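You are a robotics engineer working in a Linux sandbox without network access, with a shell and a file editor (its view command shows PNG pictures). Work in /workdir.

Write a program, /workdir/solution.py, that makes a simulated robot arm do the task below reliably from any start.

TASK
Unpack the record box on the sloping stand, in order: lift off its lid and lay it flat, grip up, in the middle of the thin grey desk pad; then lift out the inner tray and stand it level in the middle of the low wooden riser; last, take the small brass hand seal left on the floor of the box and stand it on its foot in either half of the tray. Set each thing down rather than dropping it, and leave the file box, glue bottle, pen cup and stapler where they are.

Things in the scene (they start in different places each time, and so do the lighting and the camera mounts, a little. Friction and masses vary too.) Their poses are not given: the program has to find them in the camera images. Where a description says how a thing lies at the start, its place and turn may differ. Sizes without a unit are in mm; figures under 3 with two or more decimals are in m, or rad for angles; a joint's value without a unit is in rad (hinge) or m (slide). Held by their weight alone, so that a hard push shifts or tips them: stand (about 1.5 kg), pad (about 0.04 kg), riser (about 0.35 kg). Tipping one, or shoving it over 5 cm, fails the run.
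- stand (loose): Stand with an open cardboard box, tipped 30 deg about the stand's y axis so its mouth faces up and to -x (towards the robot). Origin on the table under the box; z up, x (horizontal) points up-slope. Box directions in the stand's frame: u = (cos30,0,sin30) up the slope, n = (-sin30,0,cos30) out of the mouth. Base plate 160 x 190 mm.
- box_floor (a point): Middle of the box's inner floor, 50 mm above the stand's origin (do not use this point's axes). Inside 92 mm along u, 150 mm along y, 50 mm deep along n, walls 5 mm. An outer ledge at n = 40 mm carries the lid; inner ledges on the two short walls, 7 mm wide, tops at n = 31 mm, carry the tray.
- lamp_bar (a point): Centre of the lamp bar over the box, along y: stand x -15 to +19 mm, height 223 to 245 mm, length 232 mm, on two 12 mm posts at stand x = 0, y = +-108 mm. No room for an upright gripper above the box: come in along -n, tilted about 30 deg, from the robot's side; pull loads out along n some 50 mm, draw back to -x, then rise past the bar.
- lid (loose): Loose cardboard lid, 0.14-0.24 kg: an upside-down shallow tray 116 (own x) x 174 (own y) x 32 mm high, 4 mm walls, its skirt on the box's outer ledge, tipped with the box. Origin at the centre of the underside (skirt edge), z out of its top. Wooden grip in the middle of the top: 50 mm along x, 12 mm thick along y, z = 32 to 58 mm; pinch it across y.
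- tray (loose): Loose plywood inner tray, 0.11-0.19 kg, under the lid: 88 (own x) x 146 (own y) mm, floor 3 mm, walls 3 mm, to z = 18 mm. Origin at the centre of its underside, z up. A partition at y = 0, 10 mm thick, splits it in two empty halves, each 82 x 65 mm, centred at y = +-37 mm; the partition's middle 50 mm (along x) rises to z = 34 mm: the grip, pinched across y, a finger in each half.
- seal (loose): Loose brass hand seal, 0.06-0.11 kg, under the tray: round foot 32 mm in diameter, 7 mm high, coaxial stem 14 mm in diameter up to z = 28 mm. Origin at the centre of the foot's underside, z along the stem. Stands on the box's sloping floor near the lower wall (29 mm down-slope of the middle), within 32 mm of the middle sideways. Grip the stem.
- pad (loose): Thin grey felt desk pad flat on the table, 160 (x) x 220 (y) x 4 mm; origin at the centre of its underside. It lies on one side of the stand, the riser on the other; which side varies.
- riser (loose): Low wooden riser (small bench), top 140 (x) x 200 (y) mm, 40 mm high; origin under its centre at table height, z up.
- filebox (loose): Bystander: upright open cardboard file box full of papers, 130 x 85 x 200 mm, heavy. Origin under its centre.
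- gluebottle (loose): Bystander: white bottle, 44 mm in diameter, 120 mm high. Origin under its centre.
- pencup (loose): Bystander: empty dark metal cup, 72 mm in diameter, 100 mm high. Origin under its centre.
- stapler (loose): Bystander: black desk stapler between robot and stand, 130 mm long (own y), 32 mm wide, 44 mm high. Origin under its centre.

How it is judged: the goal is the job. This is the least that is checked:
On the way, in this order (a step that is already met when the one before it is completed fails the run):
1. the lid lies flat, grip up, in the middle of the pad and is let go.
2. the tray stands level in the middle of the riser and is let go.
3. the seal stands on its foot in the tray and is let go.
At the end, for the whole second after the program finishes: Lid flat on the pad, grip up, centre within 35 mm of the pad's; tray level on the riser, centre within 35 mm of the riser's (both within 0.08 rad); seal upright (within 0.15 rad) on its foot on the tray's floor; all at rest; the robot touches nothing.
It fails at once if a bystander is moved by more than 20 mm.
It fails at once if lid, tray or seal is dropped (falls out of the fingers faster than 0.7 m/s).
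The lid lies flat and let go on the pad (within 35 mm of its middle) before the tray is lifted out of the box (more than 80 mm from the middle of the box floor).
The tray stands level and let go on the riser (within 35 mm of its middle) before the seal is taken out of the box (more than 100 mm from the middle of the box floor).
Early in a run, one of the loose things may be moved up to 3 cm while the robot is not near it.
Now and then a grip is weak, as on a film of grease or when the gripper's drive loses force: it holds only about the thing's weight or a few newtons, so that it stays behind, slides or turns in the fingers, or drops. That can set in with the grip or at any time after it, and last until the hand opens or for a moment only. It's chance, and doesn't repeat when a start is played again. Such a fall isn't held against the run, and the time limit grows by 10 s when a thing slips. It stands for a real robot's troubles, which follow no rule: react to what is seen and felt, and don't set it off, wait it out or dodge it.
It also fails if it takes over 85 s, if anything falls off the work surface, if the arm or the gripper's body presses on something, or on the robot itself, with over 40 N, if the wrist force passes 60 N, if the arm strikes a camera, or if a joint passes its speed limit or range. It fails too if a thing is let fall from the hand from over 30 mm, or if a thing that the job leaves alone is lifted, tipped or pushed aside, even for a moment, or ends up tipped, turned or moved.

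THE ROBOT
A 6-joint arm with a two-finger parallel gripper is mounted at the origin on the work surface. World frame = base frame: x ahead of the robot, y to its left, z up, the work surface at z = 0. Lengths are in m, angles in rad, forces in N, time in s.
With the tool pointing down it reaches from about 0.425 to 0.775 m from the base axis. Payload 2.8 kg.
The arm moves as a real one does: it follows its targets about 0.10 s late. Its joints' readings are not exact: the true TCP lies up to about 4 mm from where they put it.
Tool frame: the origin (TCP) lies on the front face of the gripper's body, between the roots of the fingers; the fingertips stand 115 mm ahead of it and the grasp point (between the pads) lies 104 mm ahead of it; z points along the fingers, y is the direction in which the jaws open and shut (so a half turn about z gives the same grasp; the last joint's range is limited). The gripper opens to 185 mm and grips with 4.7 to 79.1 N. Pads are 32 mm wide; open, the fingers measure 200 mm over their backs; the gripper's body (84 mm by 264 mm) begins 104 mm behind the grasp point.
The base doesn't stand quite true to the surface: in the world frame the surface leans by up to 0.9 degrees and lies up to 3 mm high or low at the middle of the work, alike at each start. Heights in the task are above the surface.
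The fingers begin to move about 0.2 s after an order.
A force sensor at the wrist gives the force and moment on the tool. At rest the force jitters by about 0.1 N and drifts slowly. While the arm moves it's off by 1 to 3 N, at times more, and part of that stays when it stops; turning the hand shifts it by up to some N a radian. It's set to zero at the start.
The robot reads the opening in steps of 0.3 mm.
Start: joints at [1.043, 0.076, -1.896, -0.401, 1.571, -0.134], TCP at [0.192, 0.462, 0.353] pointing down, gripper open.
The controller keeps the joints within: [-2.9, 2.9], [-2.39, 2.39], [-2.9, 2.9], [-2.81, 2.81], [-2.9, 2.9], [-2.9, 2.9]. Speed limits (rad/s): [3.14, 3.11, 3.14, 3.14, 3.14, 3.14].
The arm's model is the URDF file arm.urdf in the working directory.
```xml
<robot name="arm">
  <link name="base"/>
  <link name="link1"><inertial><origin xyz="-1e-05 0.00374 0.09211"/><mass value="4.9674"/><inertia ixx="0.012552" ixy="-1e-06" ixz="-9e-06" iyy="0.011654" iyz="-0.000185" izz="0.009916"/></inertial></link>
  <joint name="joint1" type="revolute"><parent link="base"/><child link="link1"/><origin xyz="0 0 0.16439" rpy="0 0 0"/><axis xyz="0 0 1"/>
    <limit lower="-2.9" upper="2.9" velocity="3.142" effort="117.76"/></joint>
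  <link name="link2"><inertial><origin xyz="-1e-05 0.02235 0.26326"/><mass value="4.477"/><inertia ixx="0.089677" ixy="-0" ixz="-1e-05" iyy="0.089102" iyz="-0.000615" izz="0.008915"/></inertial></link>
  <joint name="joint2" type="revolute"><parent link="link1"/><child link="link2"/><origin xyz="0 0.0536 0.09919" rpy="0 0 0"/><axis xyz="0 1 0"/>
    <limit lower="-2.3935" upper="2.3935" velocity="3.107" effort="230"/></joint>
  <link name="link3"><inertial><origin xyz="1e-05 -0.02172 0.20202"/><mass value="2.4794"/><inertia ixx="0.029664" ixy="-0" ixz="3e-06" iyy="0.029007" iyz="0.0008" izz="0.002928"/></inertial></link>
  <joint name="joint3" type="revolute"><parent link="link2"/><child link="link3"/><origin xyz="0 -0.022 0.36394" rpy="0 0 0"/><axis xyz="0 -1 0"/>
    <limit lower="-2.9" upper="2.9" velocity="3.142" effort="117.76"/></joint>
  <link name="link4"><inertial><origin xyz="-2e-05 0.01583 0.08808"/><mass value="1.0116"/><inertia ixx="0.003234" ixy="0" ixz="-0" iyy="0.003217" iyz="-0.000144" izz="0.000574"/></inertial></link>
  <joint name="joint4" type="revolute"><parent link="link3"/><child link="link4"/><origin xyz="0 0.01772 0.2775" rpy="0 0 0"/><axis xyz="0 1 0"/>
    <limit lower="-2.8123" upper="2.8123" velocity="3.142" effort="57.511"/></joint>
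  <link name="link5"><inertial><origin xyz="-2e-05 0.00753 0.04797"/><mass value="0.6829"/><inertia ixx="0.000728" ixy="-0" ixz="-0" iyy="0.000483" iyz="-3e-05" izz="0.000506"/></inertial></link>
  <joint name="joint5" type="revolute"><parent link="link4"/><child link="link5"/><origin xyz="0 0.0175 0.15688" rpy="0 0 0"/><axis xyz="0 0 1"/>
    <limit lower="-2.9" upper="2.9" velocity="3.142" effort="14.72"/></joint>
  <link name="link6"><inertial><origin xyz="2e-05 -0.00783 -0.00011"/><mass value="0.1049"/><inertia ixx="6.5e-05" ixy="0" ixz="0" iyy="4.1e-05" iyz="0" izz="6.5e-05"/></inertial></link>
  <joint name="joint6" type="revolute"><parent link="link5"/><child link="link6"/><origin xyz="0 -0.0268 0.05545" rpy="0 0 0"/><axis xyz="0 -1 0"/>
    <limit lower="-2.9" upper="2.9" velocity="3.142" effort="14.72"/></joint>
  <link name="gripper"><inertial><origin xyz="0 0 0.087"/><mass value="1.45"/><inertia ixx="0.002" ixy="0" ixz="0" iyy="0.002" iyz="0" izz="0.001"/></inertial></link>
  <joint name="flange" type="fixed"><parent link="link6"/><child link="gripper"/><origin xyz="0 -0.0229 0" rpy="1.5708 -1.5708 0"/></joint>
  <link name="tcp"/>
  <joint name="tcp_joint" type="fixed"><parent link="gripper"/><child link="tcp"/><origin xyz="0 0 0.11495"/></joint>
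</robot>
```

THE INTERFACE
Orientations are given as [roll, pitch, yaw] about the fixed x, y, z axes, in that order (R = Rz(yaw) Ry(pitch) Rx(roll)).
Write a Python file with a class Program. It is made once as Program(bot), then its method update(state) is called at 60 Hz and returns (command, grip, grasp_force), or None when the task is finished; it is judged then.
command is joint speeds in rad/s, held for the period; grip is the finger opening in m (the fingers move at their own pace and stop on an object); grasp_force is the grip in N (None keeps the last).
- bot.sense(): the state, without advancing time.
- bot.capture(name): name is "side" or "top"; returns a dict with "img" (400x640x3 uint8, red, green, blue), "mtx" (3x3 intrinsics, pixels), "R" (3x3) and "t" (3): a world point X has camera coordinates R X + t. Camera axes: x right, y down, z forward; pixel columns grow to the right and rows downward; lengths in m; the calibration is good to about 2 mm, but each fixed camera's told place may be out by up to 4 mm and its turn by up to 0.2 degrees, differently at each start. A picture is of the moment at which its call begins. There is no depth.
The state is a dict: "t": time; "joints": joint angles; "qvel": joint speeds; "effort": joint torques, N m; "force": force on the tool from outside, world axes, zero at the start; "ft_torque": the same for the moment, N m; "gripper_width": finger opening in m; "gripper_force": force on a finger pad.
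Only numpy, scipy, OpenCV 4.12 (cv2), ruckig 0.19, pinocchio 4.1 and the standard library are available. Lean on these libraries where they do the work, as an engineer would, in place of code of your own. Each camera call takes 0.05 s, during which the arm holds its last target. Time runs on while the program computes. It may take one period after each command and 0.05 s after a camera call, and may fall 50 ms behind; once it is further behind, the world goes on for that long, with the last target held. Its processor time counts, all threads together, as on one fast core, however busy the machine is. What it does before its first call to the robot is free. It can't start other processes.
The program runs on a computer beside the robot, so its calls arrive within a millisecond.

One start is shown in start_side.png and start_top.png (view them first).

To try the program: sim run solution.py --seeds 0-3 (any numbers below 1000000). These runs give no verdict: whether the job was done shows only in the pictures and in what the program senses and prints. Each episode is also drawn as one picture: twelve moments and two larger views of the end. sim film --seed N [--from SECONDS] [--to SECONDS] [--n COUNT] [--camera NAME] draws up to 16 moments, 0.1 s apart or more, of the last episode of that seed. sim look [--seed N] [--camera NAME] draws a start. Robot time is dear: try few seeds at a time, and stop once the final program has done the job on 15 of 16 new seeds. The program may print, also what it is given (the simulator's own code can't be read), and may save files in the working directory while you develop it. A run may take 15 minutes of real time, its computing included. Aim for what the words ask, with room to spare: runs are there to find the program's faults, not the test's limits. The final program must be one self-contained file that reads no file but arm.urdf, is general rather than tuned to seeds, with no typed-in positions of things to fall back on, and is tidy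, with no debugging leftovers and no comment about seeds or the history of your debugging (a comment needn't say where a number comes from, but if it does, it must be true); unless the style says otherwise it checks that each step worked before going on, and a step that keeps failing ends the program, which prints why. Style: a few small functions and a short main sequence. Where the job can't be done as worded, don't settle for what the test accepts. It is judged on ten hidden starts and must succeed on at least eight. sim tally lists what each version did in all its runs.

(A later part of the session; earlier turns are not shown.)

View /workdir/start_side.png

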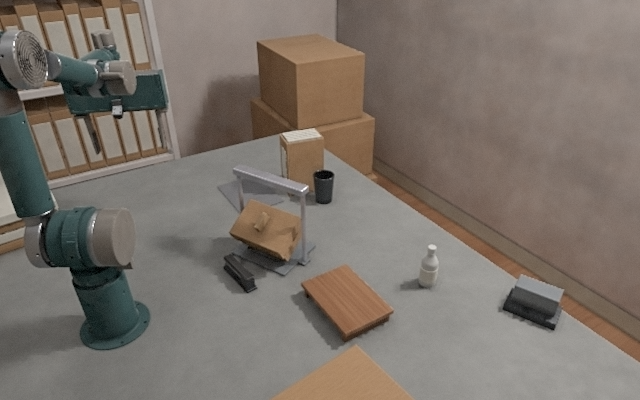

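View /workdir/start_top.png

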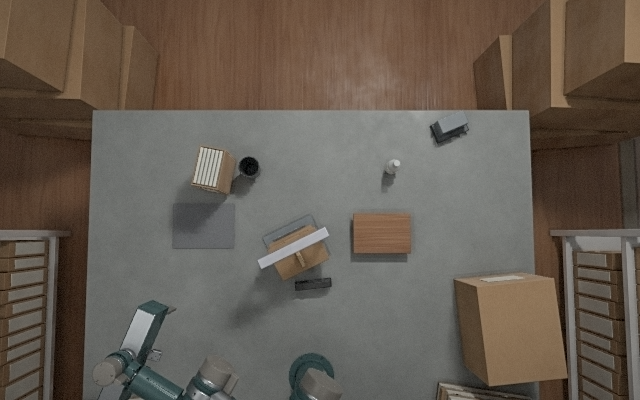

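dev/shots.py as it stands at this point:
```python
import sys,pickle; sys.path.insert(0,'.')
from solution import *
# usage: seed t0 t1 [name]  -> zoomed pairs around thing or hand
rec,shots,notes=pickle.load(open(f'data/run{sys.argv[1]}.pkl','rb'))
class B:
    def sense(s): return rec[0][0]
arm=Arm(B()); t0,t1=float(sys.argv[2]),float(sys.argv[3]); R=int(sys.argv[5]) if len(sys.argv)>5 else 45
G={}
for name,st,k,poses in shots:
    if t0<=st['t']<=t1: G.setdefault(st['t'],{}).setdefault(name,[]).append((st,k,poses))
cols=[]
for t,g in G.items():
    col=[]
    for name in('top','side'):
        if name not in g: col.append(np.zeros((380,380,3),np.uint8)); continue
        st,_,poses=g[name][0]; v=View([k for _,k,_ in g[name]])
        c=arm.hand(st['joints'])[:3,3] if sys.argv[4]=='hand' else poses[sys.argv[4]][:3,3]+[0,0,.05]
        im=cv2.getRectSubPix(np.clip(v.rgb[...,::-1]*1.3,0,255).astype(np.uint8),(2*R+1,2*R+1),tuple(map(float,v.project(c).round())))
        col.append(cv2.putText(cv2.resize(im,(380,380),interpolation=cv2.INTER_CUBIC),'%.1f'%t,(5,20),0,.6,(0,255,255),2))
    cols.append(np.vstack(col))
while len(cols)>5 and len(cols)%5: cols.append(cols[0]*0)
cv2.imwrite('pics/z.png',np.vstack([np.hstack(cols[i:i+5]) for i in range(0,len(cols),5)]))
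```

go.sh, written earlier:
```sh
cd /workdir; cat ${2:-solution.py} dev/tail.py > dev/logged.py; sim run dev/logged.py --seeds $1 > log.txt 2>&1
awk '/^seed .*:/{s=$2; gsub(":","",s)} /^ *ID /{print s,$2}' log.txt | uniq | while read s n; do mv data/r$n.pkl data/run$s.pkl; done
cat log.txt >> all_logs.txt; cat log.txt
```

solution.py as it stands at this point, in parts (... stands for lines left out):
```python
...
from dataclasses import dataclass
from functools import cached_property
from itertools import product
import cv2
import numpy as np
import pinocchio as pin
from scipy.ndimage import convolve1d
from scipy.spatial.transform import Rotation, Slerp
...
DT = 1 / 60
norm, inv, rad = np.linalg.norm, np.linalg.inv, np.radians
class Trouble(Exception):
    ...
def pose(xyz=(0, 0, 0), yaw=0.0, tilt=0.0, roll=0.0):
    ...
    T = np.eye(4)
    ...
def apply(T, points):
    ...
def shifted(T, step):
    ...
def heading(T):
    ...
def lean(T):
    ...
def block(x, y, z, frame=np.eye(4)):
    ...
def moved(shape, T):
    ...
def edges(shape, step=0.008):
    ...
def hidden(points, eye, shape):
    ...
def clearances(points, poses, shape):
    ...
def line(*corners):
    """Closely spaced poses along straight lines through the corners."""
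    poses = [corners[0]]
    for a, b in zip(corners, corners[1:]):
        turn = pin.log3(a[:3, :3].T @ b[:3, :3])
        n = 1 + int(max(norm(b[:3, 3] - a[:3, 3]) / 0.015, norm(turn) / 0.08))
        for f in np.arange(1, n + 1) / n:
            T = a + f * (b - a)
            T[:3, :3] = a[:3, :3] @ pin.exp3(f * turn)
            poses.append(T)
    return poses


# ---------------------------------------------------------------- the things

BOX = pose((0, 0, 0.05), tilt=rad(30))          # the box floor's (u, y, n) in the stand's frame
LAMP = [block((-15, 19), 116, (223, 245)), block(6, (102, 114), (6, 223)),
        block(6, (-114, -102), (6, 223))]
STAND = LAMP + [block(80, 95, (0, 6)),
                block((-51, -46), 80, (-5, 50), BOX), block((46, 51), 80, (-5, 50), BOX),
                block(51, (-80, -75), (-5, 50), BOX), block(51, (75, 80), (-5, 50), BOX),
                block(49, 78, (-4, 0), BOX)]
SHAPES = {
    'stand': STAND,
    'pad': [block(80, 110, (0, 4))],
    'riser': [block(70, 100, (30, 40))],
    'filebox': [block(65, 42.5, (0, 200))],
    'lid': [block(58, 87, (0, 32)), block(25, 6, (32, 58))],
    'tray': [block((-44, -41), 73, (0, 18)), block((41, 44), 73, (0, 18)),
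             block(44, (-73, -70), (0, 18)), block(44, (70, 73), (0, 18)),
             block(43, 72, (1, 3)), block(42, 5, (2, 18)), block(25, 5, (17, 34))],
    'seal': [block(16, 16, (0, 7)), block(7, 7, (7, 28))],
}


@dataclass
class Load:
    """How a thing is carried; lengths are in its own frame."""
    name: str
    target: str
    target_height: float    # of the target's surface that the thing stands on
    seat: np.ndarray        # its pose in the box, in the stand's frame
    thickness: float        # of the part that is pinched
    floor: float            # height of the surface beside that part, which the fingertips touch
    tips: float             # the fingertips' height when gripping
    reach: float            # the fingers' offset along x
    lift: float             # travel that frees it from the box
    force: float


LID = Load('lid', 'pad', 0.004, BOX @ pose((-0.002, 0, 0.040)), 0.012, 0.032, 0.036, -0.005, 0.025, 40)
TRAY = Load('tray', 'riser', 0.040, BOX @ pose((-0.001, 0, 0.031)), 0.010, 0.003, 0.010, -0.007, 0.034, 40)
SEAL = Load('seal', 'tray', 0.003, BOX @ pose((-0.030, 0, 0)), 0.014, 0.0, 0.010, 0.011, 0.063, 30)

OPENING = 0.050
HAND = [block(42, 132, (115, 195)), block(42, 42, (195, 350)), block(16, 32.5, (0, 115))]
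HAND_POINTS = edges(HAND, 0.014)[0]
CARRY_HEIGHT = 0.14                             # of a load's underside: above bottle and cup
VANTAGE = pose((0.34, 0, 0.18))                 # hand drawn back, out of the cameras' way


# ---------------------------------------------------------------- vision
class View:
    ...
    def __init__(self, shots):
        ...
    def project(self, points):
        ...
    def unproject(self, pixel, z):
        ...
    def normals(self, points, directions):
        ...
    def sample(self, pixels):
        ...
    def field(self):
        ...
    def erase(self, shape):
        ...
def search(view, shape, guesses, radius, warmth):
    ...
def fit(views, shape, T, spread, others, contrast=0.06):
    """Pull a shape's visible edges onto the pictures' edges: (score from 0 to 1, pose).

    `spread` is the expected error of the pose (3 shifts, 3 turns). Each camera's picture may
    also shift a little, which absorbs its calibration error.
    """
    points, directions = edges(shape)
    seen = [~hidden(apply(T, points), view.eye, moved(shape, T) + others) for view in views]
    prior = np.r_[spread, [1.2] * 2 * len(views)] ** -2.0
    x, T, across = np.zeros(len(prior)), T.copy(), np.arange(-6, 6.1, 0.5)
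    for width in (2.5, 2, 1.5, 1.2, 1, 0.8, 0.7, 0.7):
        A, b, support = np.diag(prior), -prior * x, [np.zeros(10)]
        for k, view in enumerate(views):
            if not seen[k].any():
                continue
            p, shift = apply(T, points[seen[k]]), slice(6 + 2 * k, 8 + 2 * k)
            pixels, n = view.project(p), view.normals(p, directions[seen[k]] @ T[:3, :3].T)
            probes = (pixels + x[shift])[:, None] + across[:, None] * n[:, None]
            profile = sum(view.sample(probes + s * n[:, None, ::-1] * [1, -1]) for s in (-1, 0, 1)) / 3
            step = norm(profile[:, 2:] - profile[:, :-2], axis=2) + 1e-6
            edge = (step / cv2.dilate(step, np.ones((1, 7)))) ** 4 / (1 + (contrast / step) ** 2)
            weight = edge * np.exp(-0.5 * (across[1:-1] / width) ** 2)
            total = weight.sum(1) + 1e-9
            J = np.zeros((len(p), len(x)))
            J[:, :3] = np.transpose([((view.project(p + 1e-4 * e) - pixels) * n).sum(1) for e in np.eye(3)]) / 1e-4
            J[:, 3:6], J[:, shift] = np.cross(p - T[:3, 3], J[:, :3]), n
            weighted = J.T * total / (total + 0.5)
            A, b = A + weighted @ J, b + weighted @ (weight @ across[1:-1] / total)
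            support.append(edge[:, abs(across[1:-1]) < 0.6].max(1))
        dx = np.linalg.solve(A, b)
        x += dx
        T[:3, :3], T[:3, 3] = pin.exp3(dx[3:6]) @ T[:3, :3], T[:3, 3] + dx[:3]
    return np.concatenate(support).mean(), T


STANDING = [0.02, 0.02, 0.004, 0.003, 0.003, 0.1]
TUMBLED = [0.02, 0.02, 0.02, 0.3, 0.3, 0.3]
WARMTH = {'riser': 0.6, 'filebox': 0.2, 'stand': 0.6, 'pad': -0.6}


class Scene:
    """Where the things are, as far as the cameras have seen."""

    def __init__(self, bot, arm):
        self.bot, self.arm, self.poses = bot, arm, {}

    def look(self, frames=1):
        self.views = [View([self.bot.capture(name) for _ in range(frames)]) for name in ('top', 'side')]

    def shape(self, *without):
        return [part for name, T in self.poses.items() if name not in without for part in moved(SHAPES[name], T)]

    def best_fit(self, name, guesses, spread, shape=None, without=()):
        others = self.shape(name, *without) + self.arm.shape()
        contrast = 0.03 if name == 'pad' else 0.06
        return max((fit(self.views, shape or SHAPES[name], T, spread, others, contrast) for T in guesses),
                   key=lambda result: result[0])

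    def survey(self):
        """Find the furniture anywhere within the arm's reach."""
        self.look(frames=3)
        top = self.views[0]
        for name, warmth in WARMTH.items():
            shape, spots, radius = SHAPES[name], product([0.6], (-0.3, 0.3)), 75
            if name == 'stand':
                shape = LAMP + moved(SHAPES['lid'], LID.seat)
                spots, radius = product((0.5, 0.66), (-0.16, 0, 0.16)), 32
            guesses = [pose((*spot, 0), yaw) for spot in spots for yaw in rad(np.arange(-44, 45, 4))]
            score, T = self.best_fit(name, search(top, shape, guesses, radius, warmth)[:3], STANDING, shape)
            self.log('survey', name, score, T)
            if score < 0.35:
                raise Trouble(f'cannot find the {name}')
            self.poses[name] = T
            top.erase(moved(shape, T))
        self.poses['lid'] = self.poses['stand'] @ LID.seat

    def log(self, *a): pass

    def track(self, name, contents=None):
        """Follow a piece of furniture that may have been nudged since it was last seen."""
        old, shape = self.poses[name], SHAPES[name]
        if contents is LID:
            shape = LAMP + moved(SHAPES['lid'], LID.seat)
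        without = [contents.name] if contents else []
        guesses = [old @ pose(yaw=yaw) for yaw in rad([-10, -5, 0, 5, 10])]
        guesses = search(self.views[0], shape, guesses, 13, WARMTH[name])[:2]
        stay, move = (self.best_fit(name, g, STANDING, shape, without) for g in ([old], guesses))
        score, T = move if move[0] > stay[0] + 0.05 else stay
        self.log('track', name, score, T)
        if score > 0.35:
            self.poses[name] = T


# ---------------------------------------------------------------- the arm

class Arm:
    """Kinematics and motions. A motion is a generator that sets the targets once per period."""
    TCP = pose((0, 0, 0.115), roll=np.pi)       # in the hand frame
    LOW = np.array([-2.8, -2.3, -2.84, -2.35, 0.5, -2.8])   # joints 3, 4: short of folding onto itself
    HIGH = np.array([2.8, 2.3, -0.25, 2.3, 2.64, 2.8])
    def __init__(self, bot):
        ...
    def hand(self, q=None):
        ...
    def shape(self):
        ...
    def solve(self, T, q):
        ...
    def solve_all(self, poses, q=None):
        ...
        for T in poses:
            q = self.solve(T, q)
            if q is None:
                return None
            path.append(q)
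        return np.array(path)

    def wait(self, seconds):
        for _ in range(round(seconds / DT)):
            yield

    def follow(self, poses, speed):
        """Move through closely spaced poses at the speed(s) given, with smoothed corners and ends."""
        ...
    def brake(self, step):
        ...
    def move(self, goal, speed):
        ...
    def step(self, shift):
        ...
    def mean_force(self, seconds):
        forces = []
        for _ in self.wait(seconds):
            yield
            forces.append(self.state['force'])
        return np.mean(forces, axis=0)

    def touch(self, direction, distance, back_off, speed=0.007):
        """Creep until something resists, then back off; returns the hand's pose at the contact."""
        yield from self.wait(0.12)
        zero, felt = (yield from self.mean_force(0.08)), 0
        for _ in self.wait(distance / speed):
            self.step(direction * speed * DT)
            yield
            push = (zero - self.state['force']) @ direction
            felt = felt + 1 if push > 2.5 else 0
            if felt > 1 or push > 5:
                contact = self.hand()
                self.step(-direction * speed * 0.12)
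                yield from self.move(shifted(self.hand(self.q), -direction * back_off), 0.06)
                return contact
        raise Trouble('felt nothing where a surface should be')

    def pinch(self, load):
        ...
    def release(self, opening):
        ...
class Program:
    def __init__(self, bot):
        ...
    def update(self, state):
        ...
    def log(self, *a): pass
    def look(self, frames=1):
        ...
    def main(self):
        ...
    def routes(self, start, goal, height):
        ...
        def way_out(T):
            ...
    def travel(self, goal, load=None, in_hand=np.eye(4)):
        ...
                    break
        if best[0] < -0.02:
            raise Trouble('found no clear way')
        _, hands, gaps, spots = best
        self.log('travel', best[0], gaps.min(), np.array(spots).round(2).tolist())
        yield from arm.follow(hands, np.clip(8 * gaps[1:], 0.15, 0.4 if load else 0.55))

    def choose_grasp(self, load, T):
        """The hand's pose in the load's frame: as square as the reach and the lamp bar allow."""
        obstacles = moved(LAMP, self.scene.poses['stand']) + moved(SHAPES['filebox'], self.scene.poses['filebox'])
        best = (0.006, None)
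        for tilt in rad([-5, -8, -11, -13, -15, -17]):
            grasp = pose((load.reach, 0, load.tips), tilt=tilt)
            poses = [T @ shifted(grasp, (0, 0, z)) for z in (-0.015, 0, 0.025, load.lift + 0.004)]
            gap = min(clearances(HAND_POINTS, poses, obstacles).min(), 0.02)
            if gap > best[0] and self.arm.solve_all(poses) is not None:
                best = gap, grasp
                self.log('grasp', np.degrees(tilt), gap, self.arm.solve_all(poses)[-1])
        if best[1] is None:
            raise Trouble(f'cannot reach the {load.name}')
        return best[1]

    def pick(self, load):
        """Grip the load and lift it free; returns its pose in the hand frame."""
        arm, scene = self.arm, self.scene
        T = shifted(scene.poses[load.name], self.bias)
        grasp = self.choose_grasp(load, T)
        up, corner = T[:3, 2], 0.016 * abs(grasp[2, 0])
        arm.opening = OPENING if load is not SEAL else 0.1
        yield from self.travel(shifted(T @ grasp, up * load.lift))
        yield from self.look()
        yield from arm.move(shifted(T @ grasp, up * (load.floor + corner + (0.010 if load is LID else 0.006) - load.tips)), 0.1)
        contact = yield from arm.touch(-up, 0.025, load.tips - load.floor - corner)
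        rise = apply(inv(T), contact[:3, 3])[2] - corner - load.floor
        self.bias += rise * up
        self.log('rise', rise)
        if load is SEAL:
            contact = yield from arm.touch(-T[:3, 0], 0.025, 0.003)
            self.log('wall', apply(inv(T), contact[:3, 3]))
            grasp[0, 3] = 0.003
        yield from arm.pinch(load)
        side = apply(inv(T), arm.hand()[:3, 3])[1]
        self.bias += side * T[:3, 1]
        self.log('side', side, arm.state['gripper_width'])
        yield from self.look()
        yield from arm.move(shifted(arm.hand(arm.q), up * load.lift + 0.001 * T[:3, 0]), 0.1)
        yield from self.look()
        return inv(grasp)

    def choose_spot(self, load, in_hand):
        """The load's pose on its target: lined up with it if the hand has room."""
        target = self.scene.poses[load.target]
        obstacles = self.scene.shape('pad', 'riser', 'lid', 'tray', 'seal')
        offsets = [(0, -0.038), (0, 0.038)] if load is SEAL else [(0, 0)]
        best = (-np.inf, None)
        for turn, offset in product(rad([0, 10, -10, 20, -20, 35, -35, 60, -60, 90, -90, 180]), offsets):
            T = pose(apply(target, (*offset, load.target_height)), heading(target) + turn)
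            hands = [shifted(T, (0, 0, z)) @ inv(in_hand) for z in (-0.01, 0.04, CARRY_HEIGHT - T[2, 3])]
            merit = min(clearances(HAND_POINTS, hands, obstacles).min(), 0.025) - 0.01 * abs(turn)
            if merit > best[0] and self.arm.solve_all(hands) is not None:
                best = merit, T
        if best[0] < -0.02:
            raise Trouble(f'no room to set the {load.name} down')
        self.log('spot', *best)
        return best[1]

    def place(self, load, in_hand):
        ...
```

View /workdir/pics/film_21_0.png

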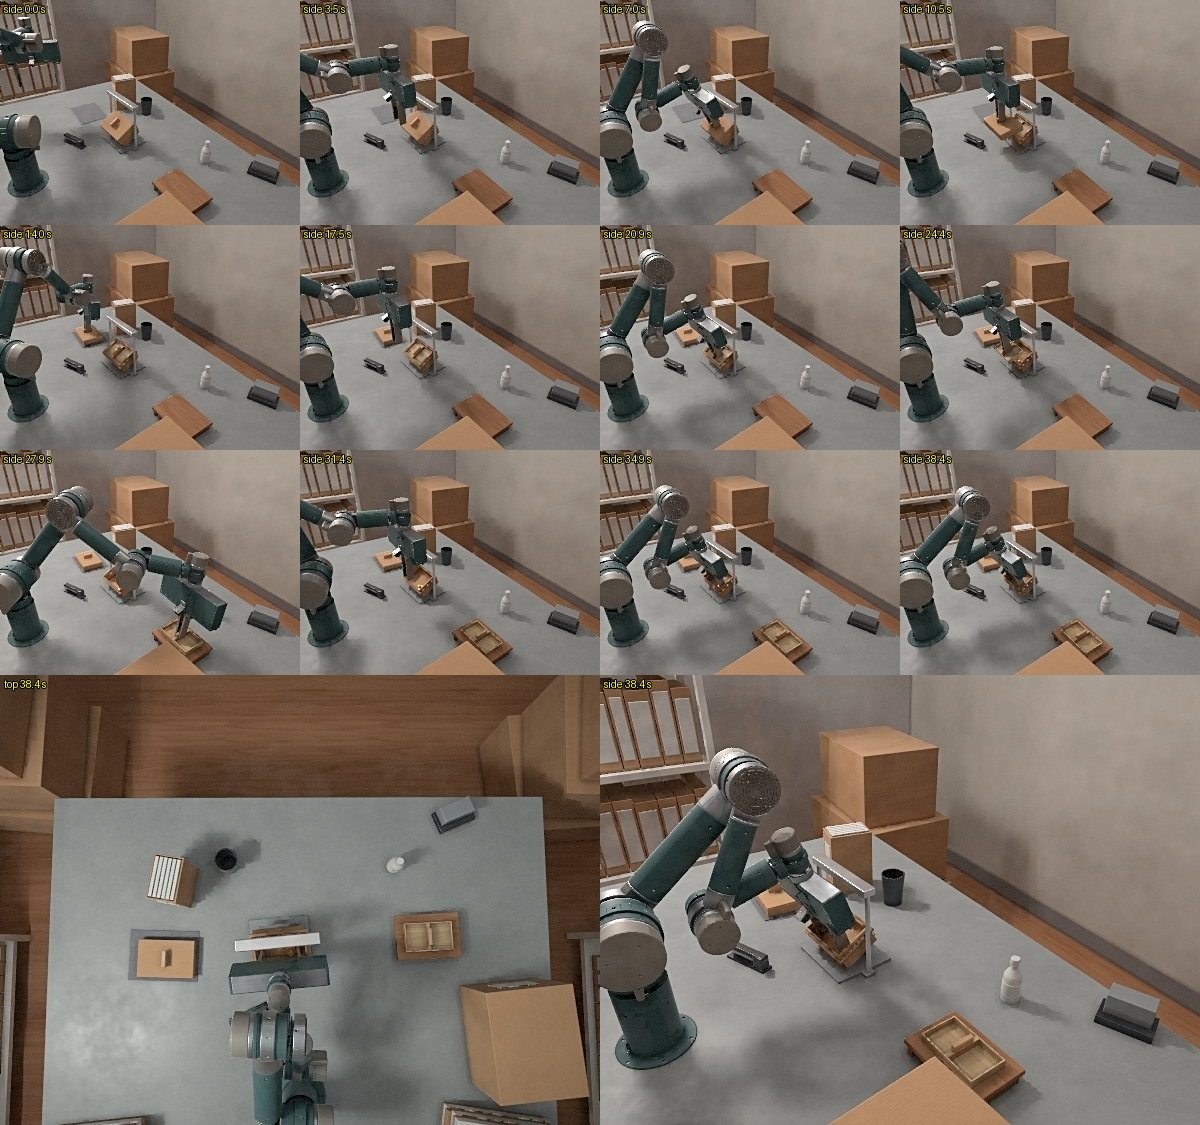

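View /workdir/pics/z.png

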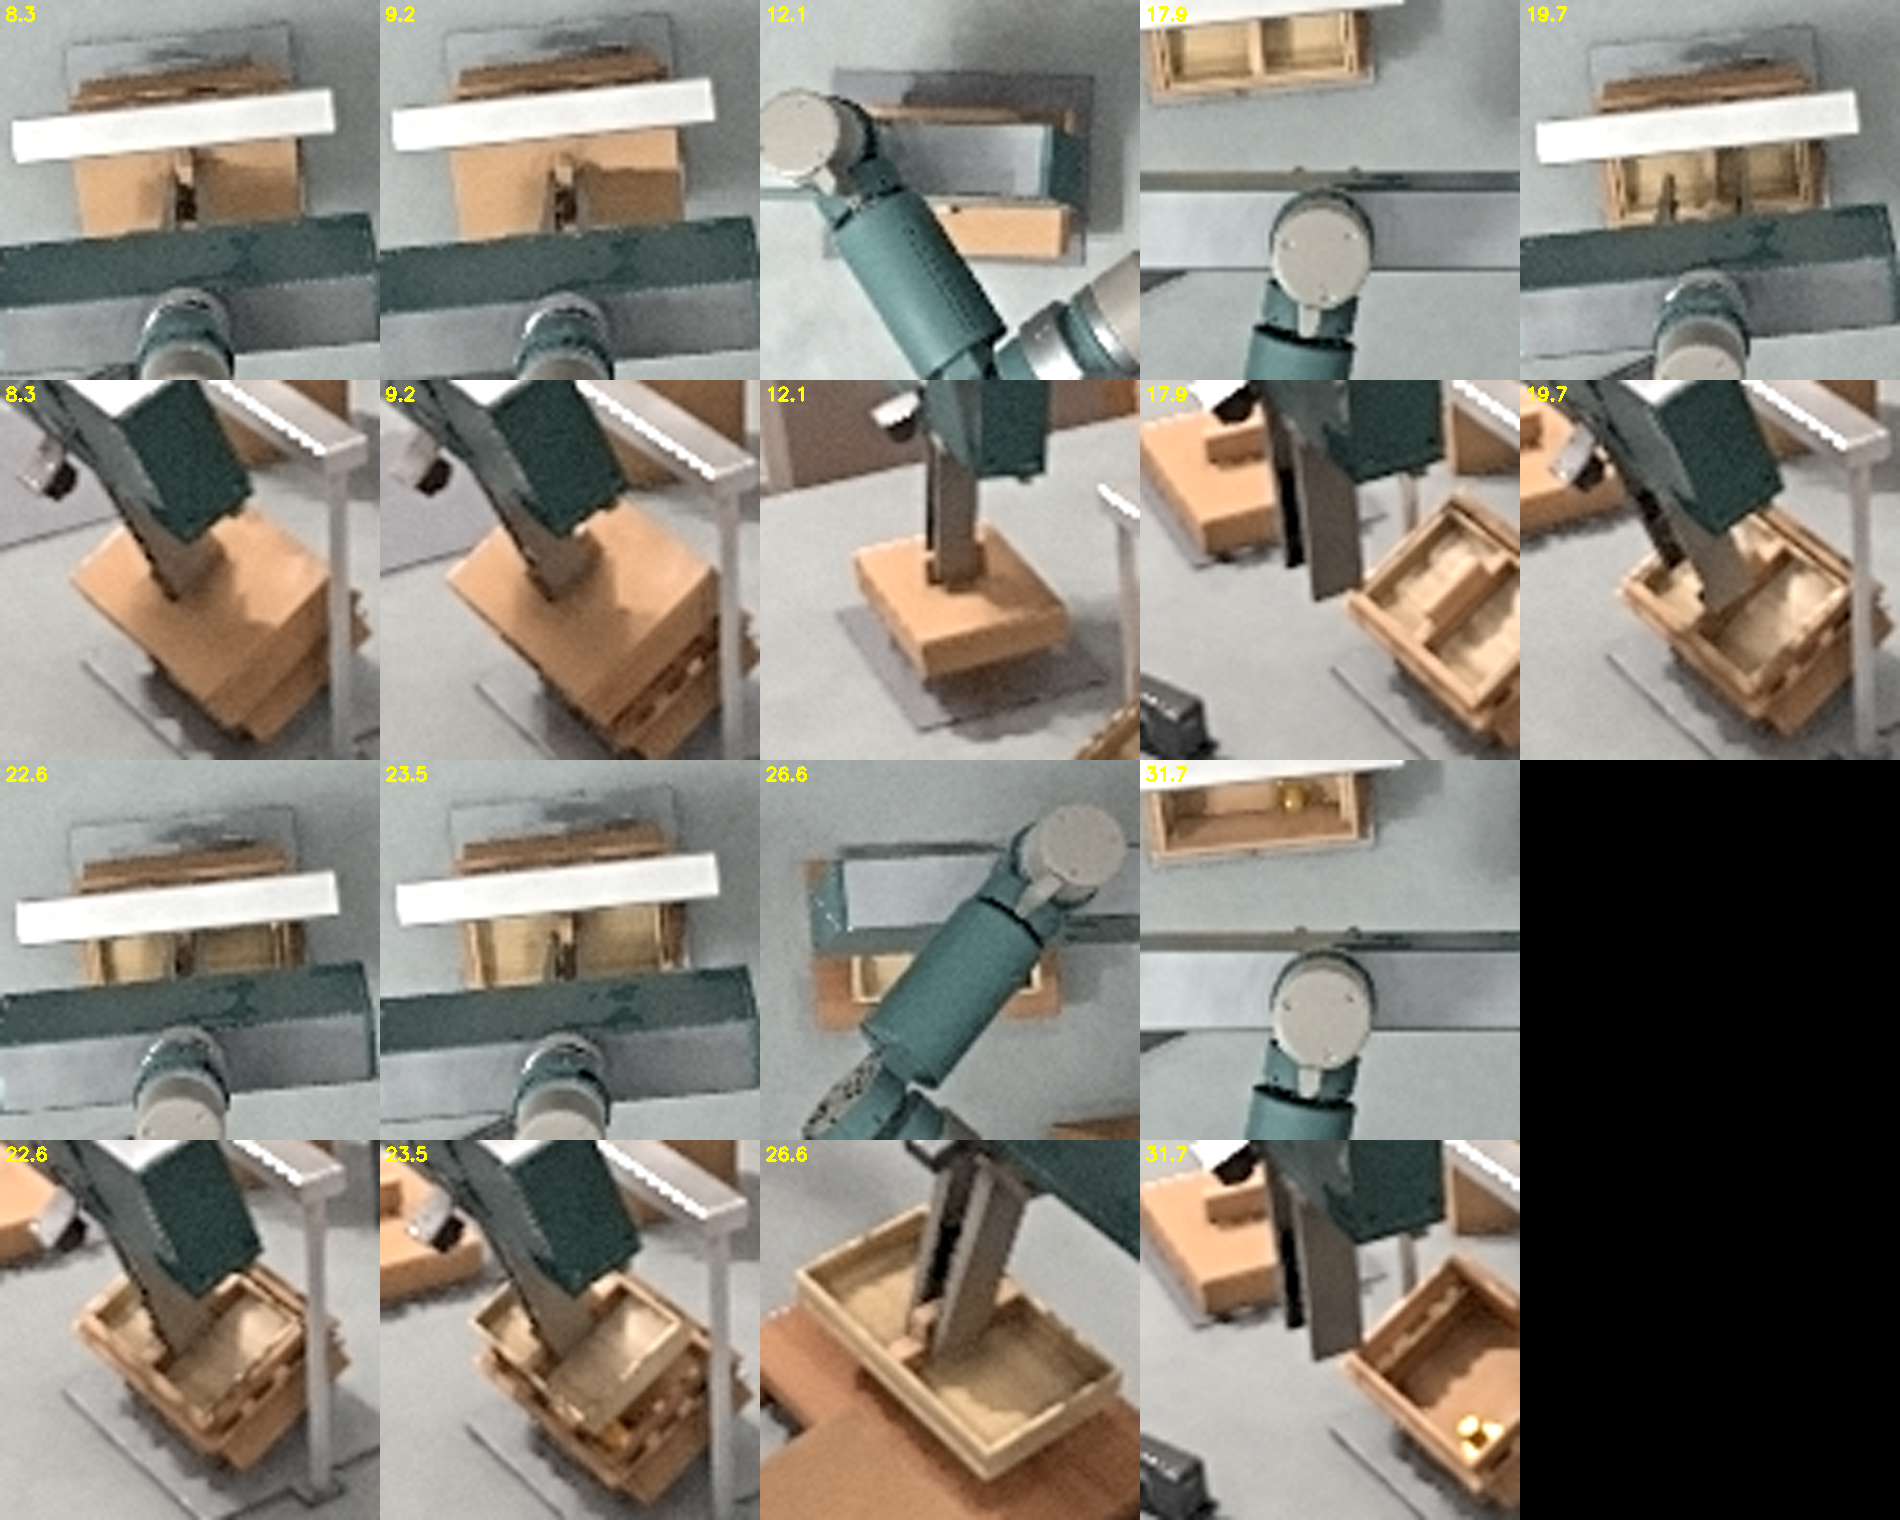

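```bash
cd /workdir; python3 - <<'E'
s=open('solution.py').read()
a=s.index("    def choose_grasp"); b=s.index("    def choose_spot")
s=s[:a]+'''    def choose_grasp(self, load, T):
        """The hand's pose in the load's frame, and the lift that follows, to suit reach and lamp bar."""
        obstacles = moved(LAMP, self.scene.poses['stand']) + moved(SHAPES['filebox'], self.scene.poses['filebox'])
        best = (-np.inf, None)
        for tilt, straighten in product(rad([-5, -8, -10, -12, -14, -16, -18]), (0, 2.5)):
            grasp = pose((load.reach, 0, load.tips), tilt=tilt)
            lift = pose((0.001, 0, load.lift + load.tips), tilt=-straighten * load.lift) @ pose((0, 0, -load.tips))
            entry = shifted(grasp, (load.entry, 0, 0))
            poses = [T @ P for P in line(shifted(entry, (0, 0, load.floor - load.tips)), lift @ entry, lift @ grasp, grasp)]
            merit = min(clearances(HAND_POINTS, poses, obstacles).min(), 0.02) + 0.001 * (tilt - straighten)
            if merit > best[0]:
                path = self.arm.solve_all(poses)
                if path is not None and self.arm.room(path) > 0.02:
                    best = merit, grasp, lift, np.degrees(tilt), straighten, path.min(0)
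        if best[0] < 0.002:
            raise Trouble(f'cannot reach the {load.name}')
        self.log('grasp', best[0], *best[3:])
        return best[1:3]

    def pick(self, load):
        """Grip the load and lift it free; returns its pose in the hand frame."""
        arm, scene = self.arm, self.scene
        T = shifted(scene.poses[load.name], self.bias)
        grasp, lift = self.choose_grasp(load, T)
        entry = shifted(grasp, (load.entry, 0, 0))
        up, corner = T[:3, 2], 0.016 * abs(grasp[2, 0])
        arm.opening = OPENING if load is not SEAL else 0.1
        yield from self.travel(T @ lift @ entry)
        yield from self.look()
        yield from arm.move(shifted(T @ entry, up * (load.floor + corner + (0.010 if load is LID else 0.007) - load.tips)), 0.1)
        contact = yield from arm.touch(-up, 0.025, load.tips - load.floor - corner)
        rise = apply(inv(T), contact[:3, 3])[2] - corner - load.floor
        self.bias += rise * up
        self.log('rise', rise)
        if load is SEAL:
            contact = yield from arm.touch(-T[:3, 0], 0.025, load.reach)
            self.log('wall', apply(inv(T), contact[:3, 3]))
        yield from arm.pinch(load)
        side = apply(inv(T), arm.hand()[:3, 3])[1]
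        self.bias += side * T[:3, 1]
        self.log('side', side, arm.state['gripper_width'])
        yield from self.look()
        yield from arm.move(arm.hand(arm.q) @ inv(grasp) @ lift @ grasp, 0.1)
        yield from self.look()
        return inv(grasp)

'''+s[b:]
s=s.replace("    lift: float ","    entry: float            # their extra offset along x on the way in\n    lift: float ")
s=s.replace("-0.005, 0.025","-0.005, 0, 0.025").replace("-0.007, 0.034","-0.007, 0, 0.034").replace("0.011, 0.063","0.003, 0.007, 0.063")
s=s.replace("    def wait(self","""    def room(self, path):
        return min((path - self.LOW).min(), (self.HIGH - path).min())

    def wait(self""")
s=s.replace("-2.84, -2.35, 0.5","-2.86, -2.35, 0.5").replace("speed=0.007","speed=0.009")
s=s.replace("block(16, 32.5, (0, 115))]","block((-85, -42), 30, (105, 160)),\n        block(16, 32.5, (0, 115))]").replace("HAND[:2]","HAND[:3]")
open('solution.py','w').write(s)
E
time sh dev/go.sh 1-4 | grep -v -E "travel|survey"
```

```text
seed 1: stopped at 12.30 s: the force at the wrist passed 60 N (12.3 s, 0.97 s of it while the program computed)
  peaks (forces smoothed over 0.04 s; joint_speed as a share of its limit): {'wrist_N': 61.84, 'joint_speed': 0.48}
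  printed:
      2.9 track stand 0.6976 [490.3 124.2  -4.8][ 0.1  0.2 33.2]
      2.9 track pad 0.7725 [526.7 417.6   0.4][ 0.1  0.  10.8]
      2.9 grasp 0.0199 -5.0000 0 [-0.11   0.465 -2.758 -2.153  1.834 -0.641]
      6.3 rise 0.0098
      7.2 side -0.0007 0.0119
      8.2 spot 0.0250 [526.7 417.6   4.4][ 0.  -0.  10.8]
seed 2: stopped at 11.87 s: the force at the wrist passed 60 N (11.87 s, 0.97 s of it while the program computed)
  peaks (forces smoothed over 0.04 s; joint_speed as a share of its limit): {'wrist_N': 60.2, 'joint_speed': 0.48}
  printed:
      2.9 track stand 0.7245 [654.7  65.7  -1.1][  0.1  -0.  -12.3]
      2.9 track pad 0.7027 [626.9 378.3  -0.3][-0.   0.   6.6]
      2.9 grasp 0.0199 -5.0000 0 [ 0.064  0.606 -2.207 -1.722  1.453  0.254]
      6.7 rise 0.0055
      7.6 side -0.0002 0.0119
      8.6 spot 0.0250 [626.9 378.3   3.7][ 0.  -0.   6.6]
seed 3: ran (48.0 s, 1.3 s of it while the program computed)
  peaks (forces smoothed over 0.04 s; joint_speed as a share of its limit): {'wrist_N': 12.95, 'joint_speed': 0.48}
  printed:
      3.0 track stand 0.5999 [621.8 -52.1  -0.8][-0.1  0.4 -0.6]
      3.0 track pad 0.7679 [530.9 270.    6.1][ 0.1  0.1 -4.8]
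      3.0 grasp 0.0199 -5.0000 0 [-0.257  0.558 -2.36  -1.834  1.668 -0.226]
      7.1 rise 0.0020
      8.0 side 0.0003 0.0119
      9.0 spot 0.0250 [530.9 270.   10.1][ 0.   0.  -4.8]
     14.5 placed [0.532 0.27  0.009] 0.0101
     16.9 track stand 0.5543 [622.2 -48.3  -3. ][-0.1  0.4 -0.3]
     16.9 track riser 0.8266 [ 336.9 -263.5   -0.4][-0.2  0.  -4.3]
     16.9 grasp 0.0199 -5.0000 0 [-0.245  0.654 -2.328 -1.899  1.664 -0.219]
     20.9 rise 0.0030
     21.8 side 0.0001 0.0099
     22.9 spot 0.0250 [ 336.9 -263.3   39.6][ 0.   0.  -4.3]
     27.6 placed [ 0.338 -0.264  0.043] 0.0396
     29.9 track stand 0.6167 [621.9 -47.   -4.2][-0.1  0.4 -0.4]
     29.9 grasp 0.0199 -5.0000 0 [-0.25   0.672 -2.392 -2.011  1.661 -0.223]
     34.5 rise 0.0014
     36.2 wall [ 0.002 -0.     0.012]
     37.3 side 0.0000 0.0133
     38.7 spot 0.0250 [ 334.1 -301.2   46.4][ 0.   0.  -4.3]
     44.0 placed [ 0.335 -0.302  0.046] 0.0464
    ID 487353
seed 4: ran (48.72 s, 1.2 s of it while the program computed)
  peaks (forces smoothed over 0.04 s; joint_speed as a share of its limit): {'wrist_N': 9.45, 'joint_speed': 0.49}
  printed:
      2.9 track stand 0.6572 [694.8 -30.2  -0.8][ 0.2  0.2 -6.1]
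      2.9 track pad 0.7901 [ 360.7 -214.4    6.6][-0.1 -0.1  2.2]
      2.9 grasp 0.0199 -5.0000 0 [-0.153  0.645 -2.1   -1.653  1.592 -0.04 ]
      7.4 rise -0.0003
      8.4 side 0.0006 0.0119
      9.4 spot 0.0250 [ 360.7 -214.4   10.6][ 0.  -0.   2.2]
     15.0 placed [ 0.361 -0.215  0.007] 0.0106
     17.3 track stand 0.5540 [694.7 -30.2  -2.5][ 0.3  0.5 -6. ]
     17.3 track riser 0.8123 [571.8 283.1   2.5][ 0.   0.  -8.5]
     17.3 grasp 0.0199 -5.0000 0 [-0.153  0.727 -2.053 -1.683  1.595 -0.041]
     21.4 rise 0.0025
     22.3 side 0.0004 0.0099
     23.4 spot 0.0250 [571.8 283.1  42.5][ 0.   0.  -8.5]
     28.3 placed [0.573 0.284 0.045] 0.0425
     30.8 track stand 0.5657 [693.8 -29.4  -3.1][ 0.3  0.7 -6.1]
     30.8 grasp 0.0199 -5.0000 0 [-0.152  0.731 -2.118 -1.768  1.593 -0.039]
     35.5 rise -0.0000
     36.9 wall [0.005 0.    0.011]
     38.0 side -0.0001 0.0133
     39.4 spot 0.0250 [566.2 245.5  47.8][ 0.   0.  -8.5]
     44.7 placed [0.567 0.246 0.047] 0.0478
    ID 639793
seed 1 drawn, picture: /workdir/pics/film_25_1.png
seed 2 drawn, picture: /workdir/pics/film_25_2.png
seed 3 drawn, picture: /workdir/pics/film_25_3.png
seed 4 drawn, picture: /workdir/pics/film_25_4.png
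4 run

real	1m2.871s
user	0m0.053s
sys	0m0.051s
```

View /workdir/pics/film_25_3.png

```bash
cd /workdir; python3 dev/shots.py 3 29 50 hand 40; cp pics/z.png pics/z1.png;  python3 dev/shots.py 4 30 31 stand 30; cp pics/z.png pics/a.png; python3 dev/shots.py 3 29 30 stand 30;  cp pics/z.png pics/b.png; python3 dev/shots.py 0 31 32 stand 30;  cp pics/z.png pics/c.png; python3 dev/shots.py 3 46 52 tray 30; cp pics/z.png pics/d.png; python3 dev/shots.py 4 46 52 tray 30; python3 -c "
import cv2,numpy as np
cv2.imwrite('pics/z.png',np.vstack([np.hstack([cv2.imread(f'pics/{n}.png') for n in 'abcdz']),cv2.imread('pics/z1.png')[:760]]))"
```

View /workdir/pics/z.png

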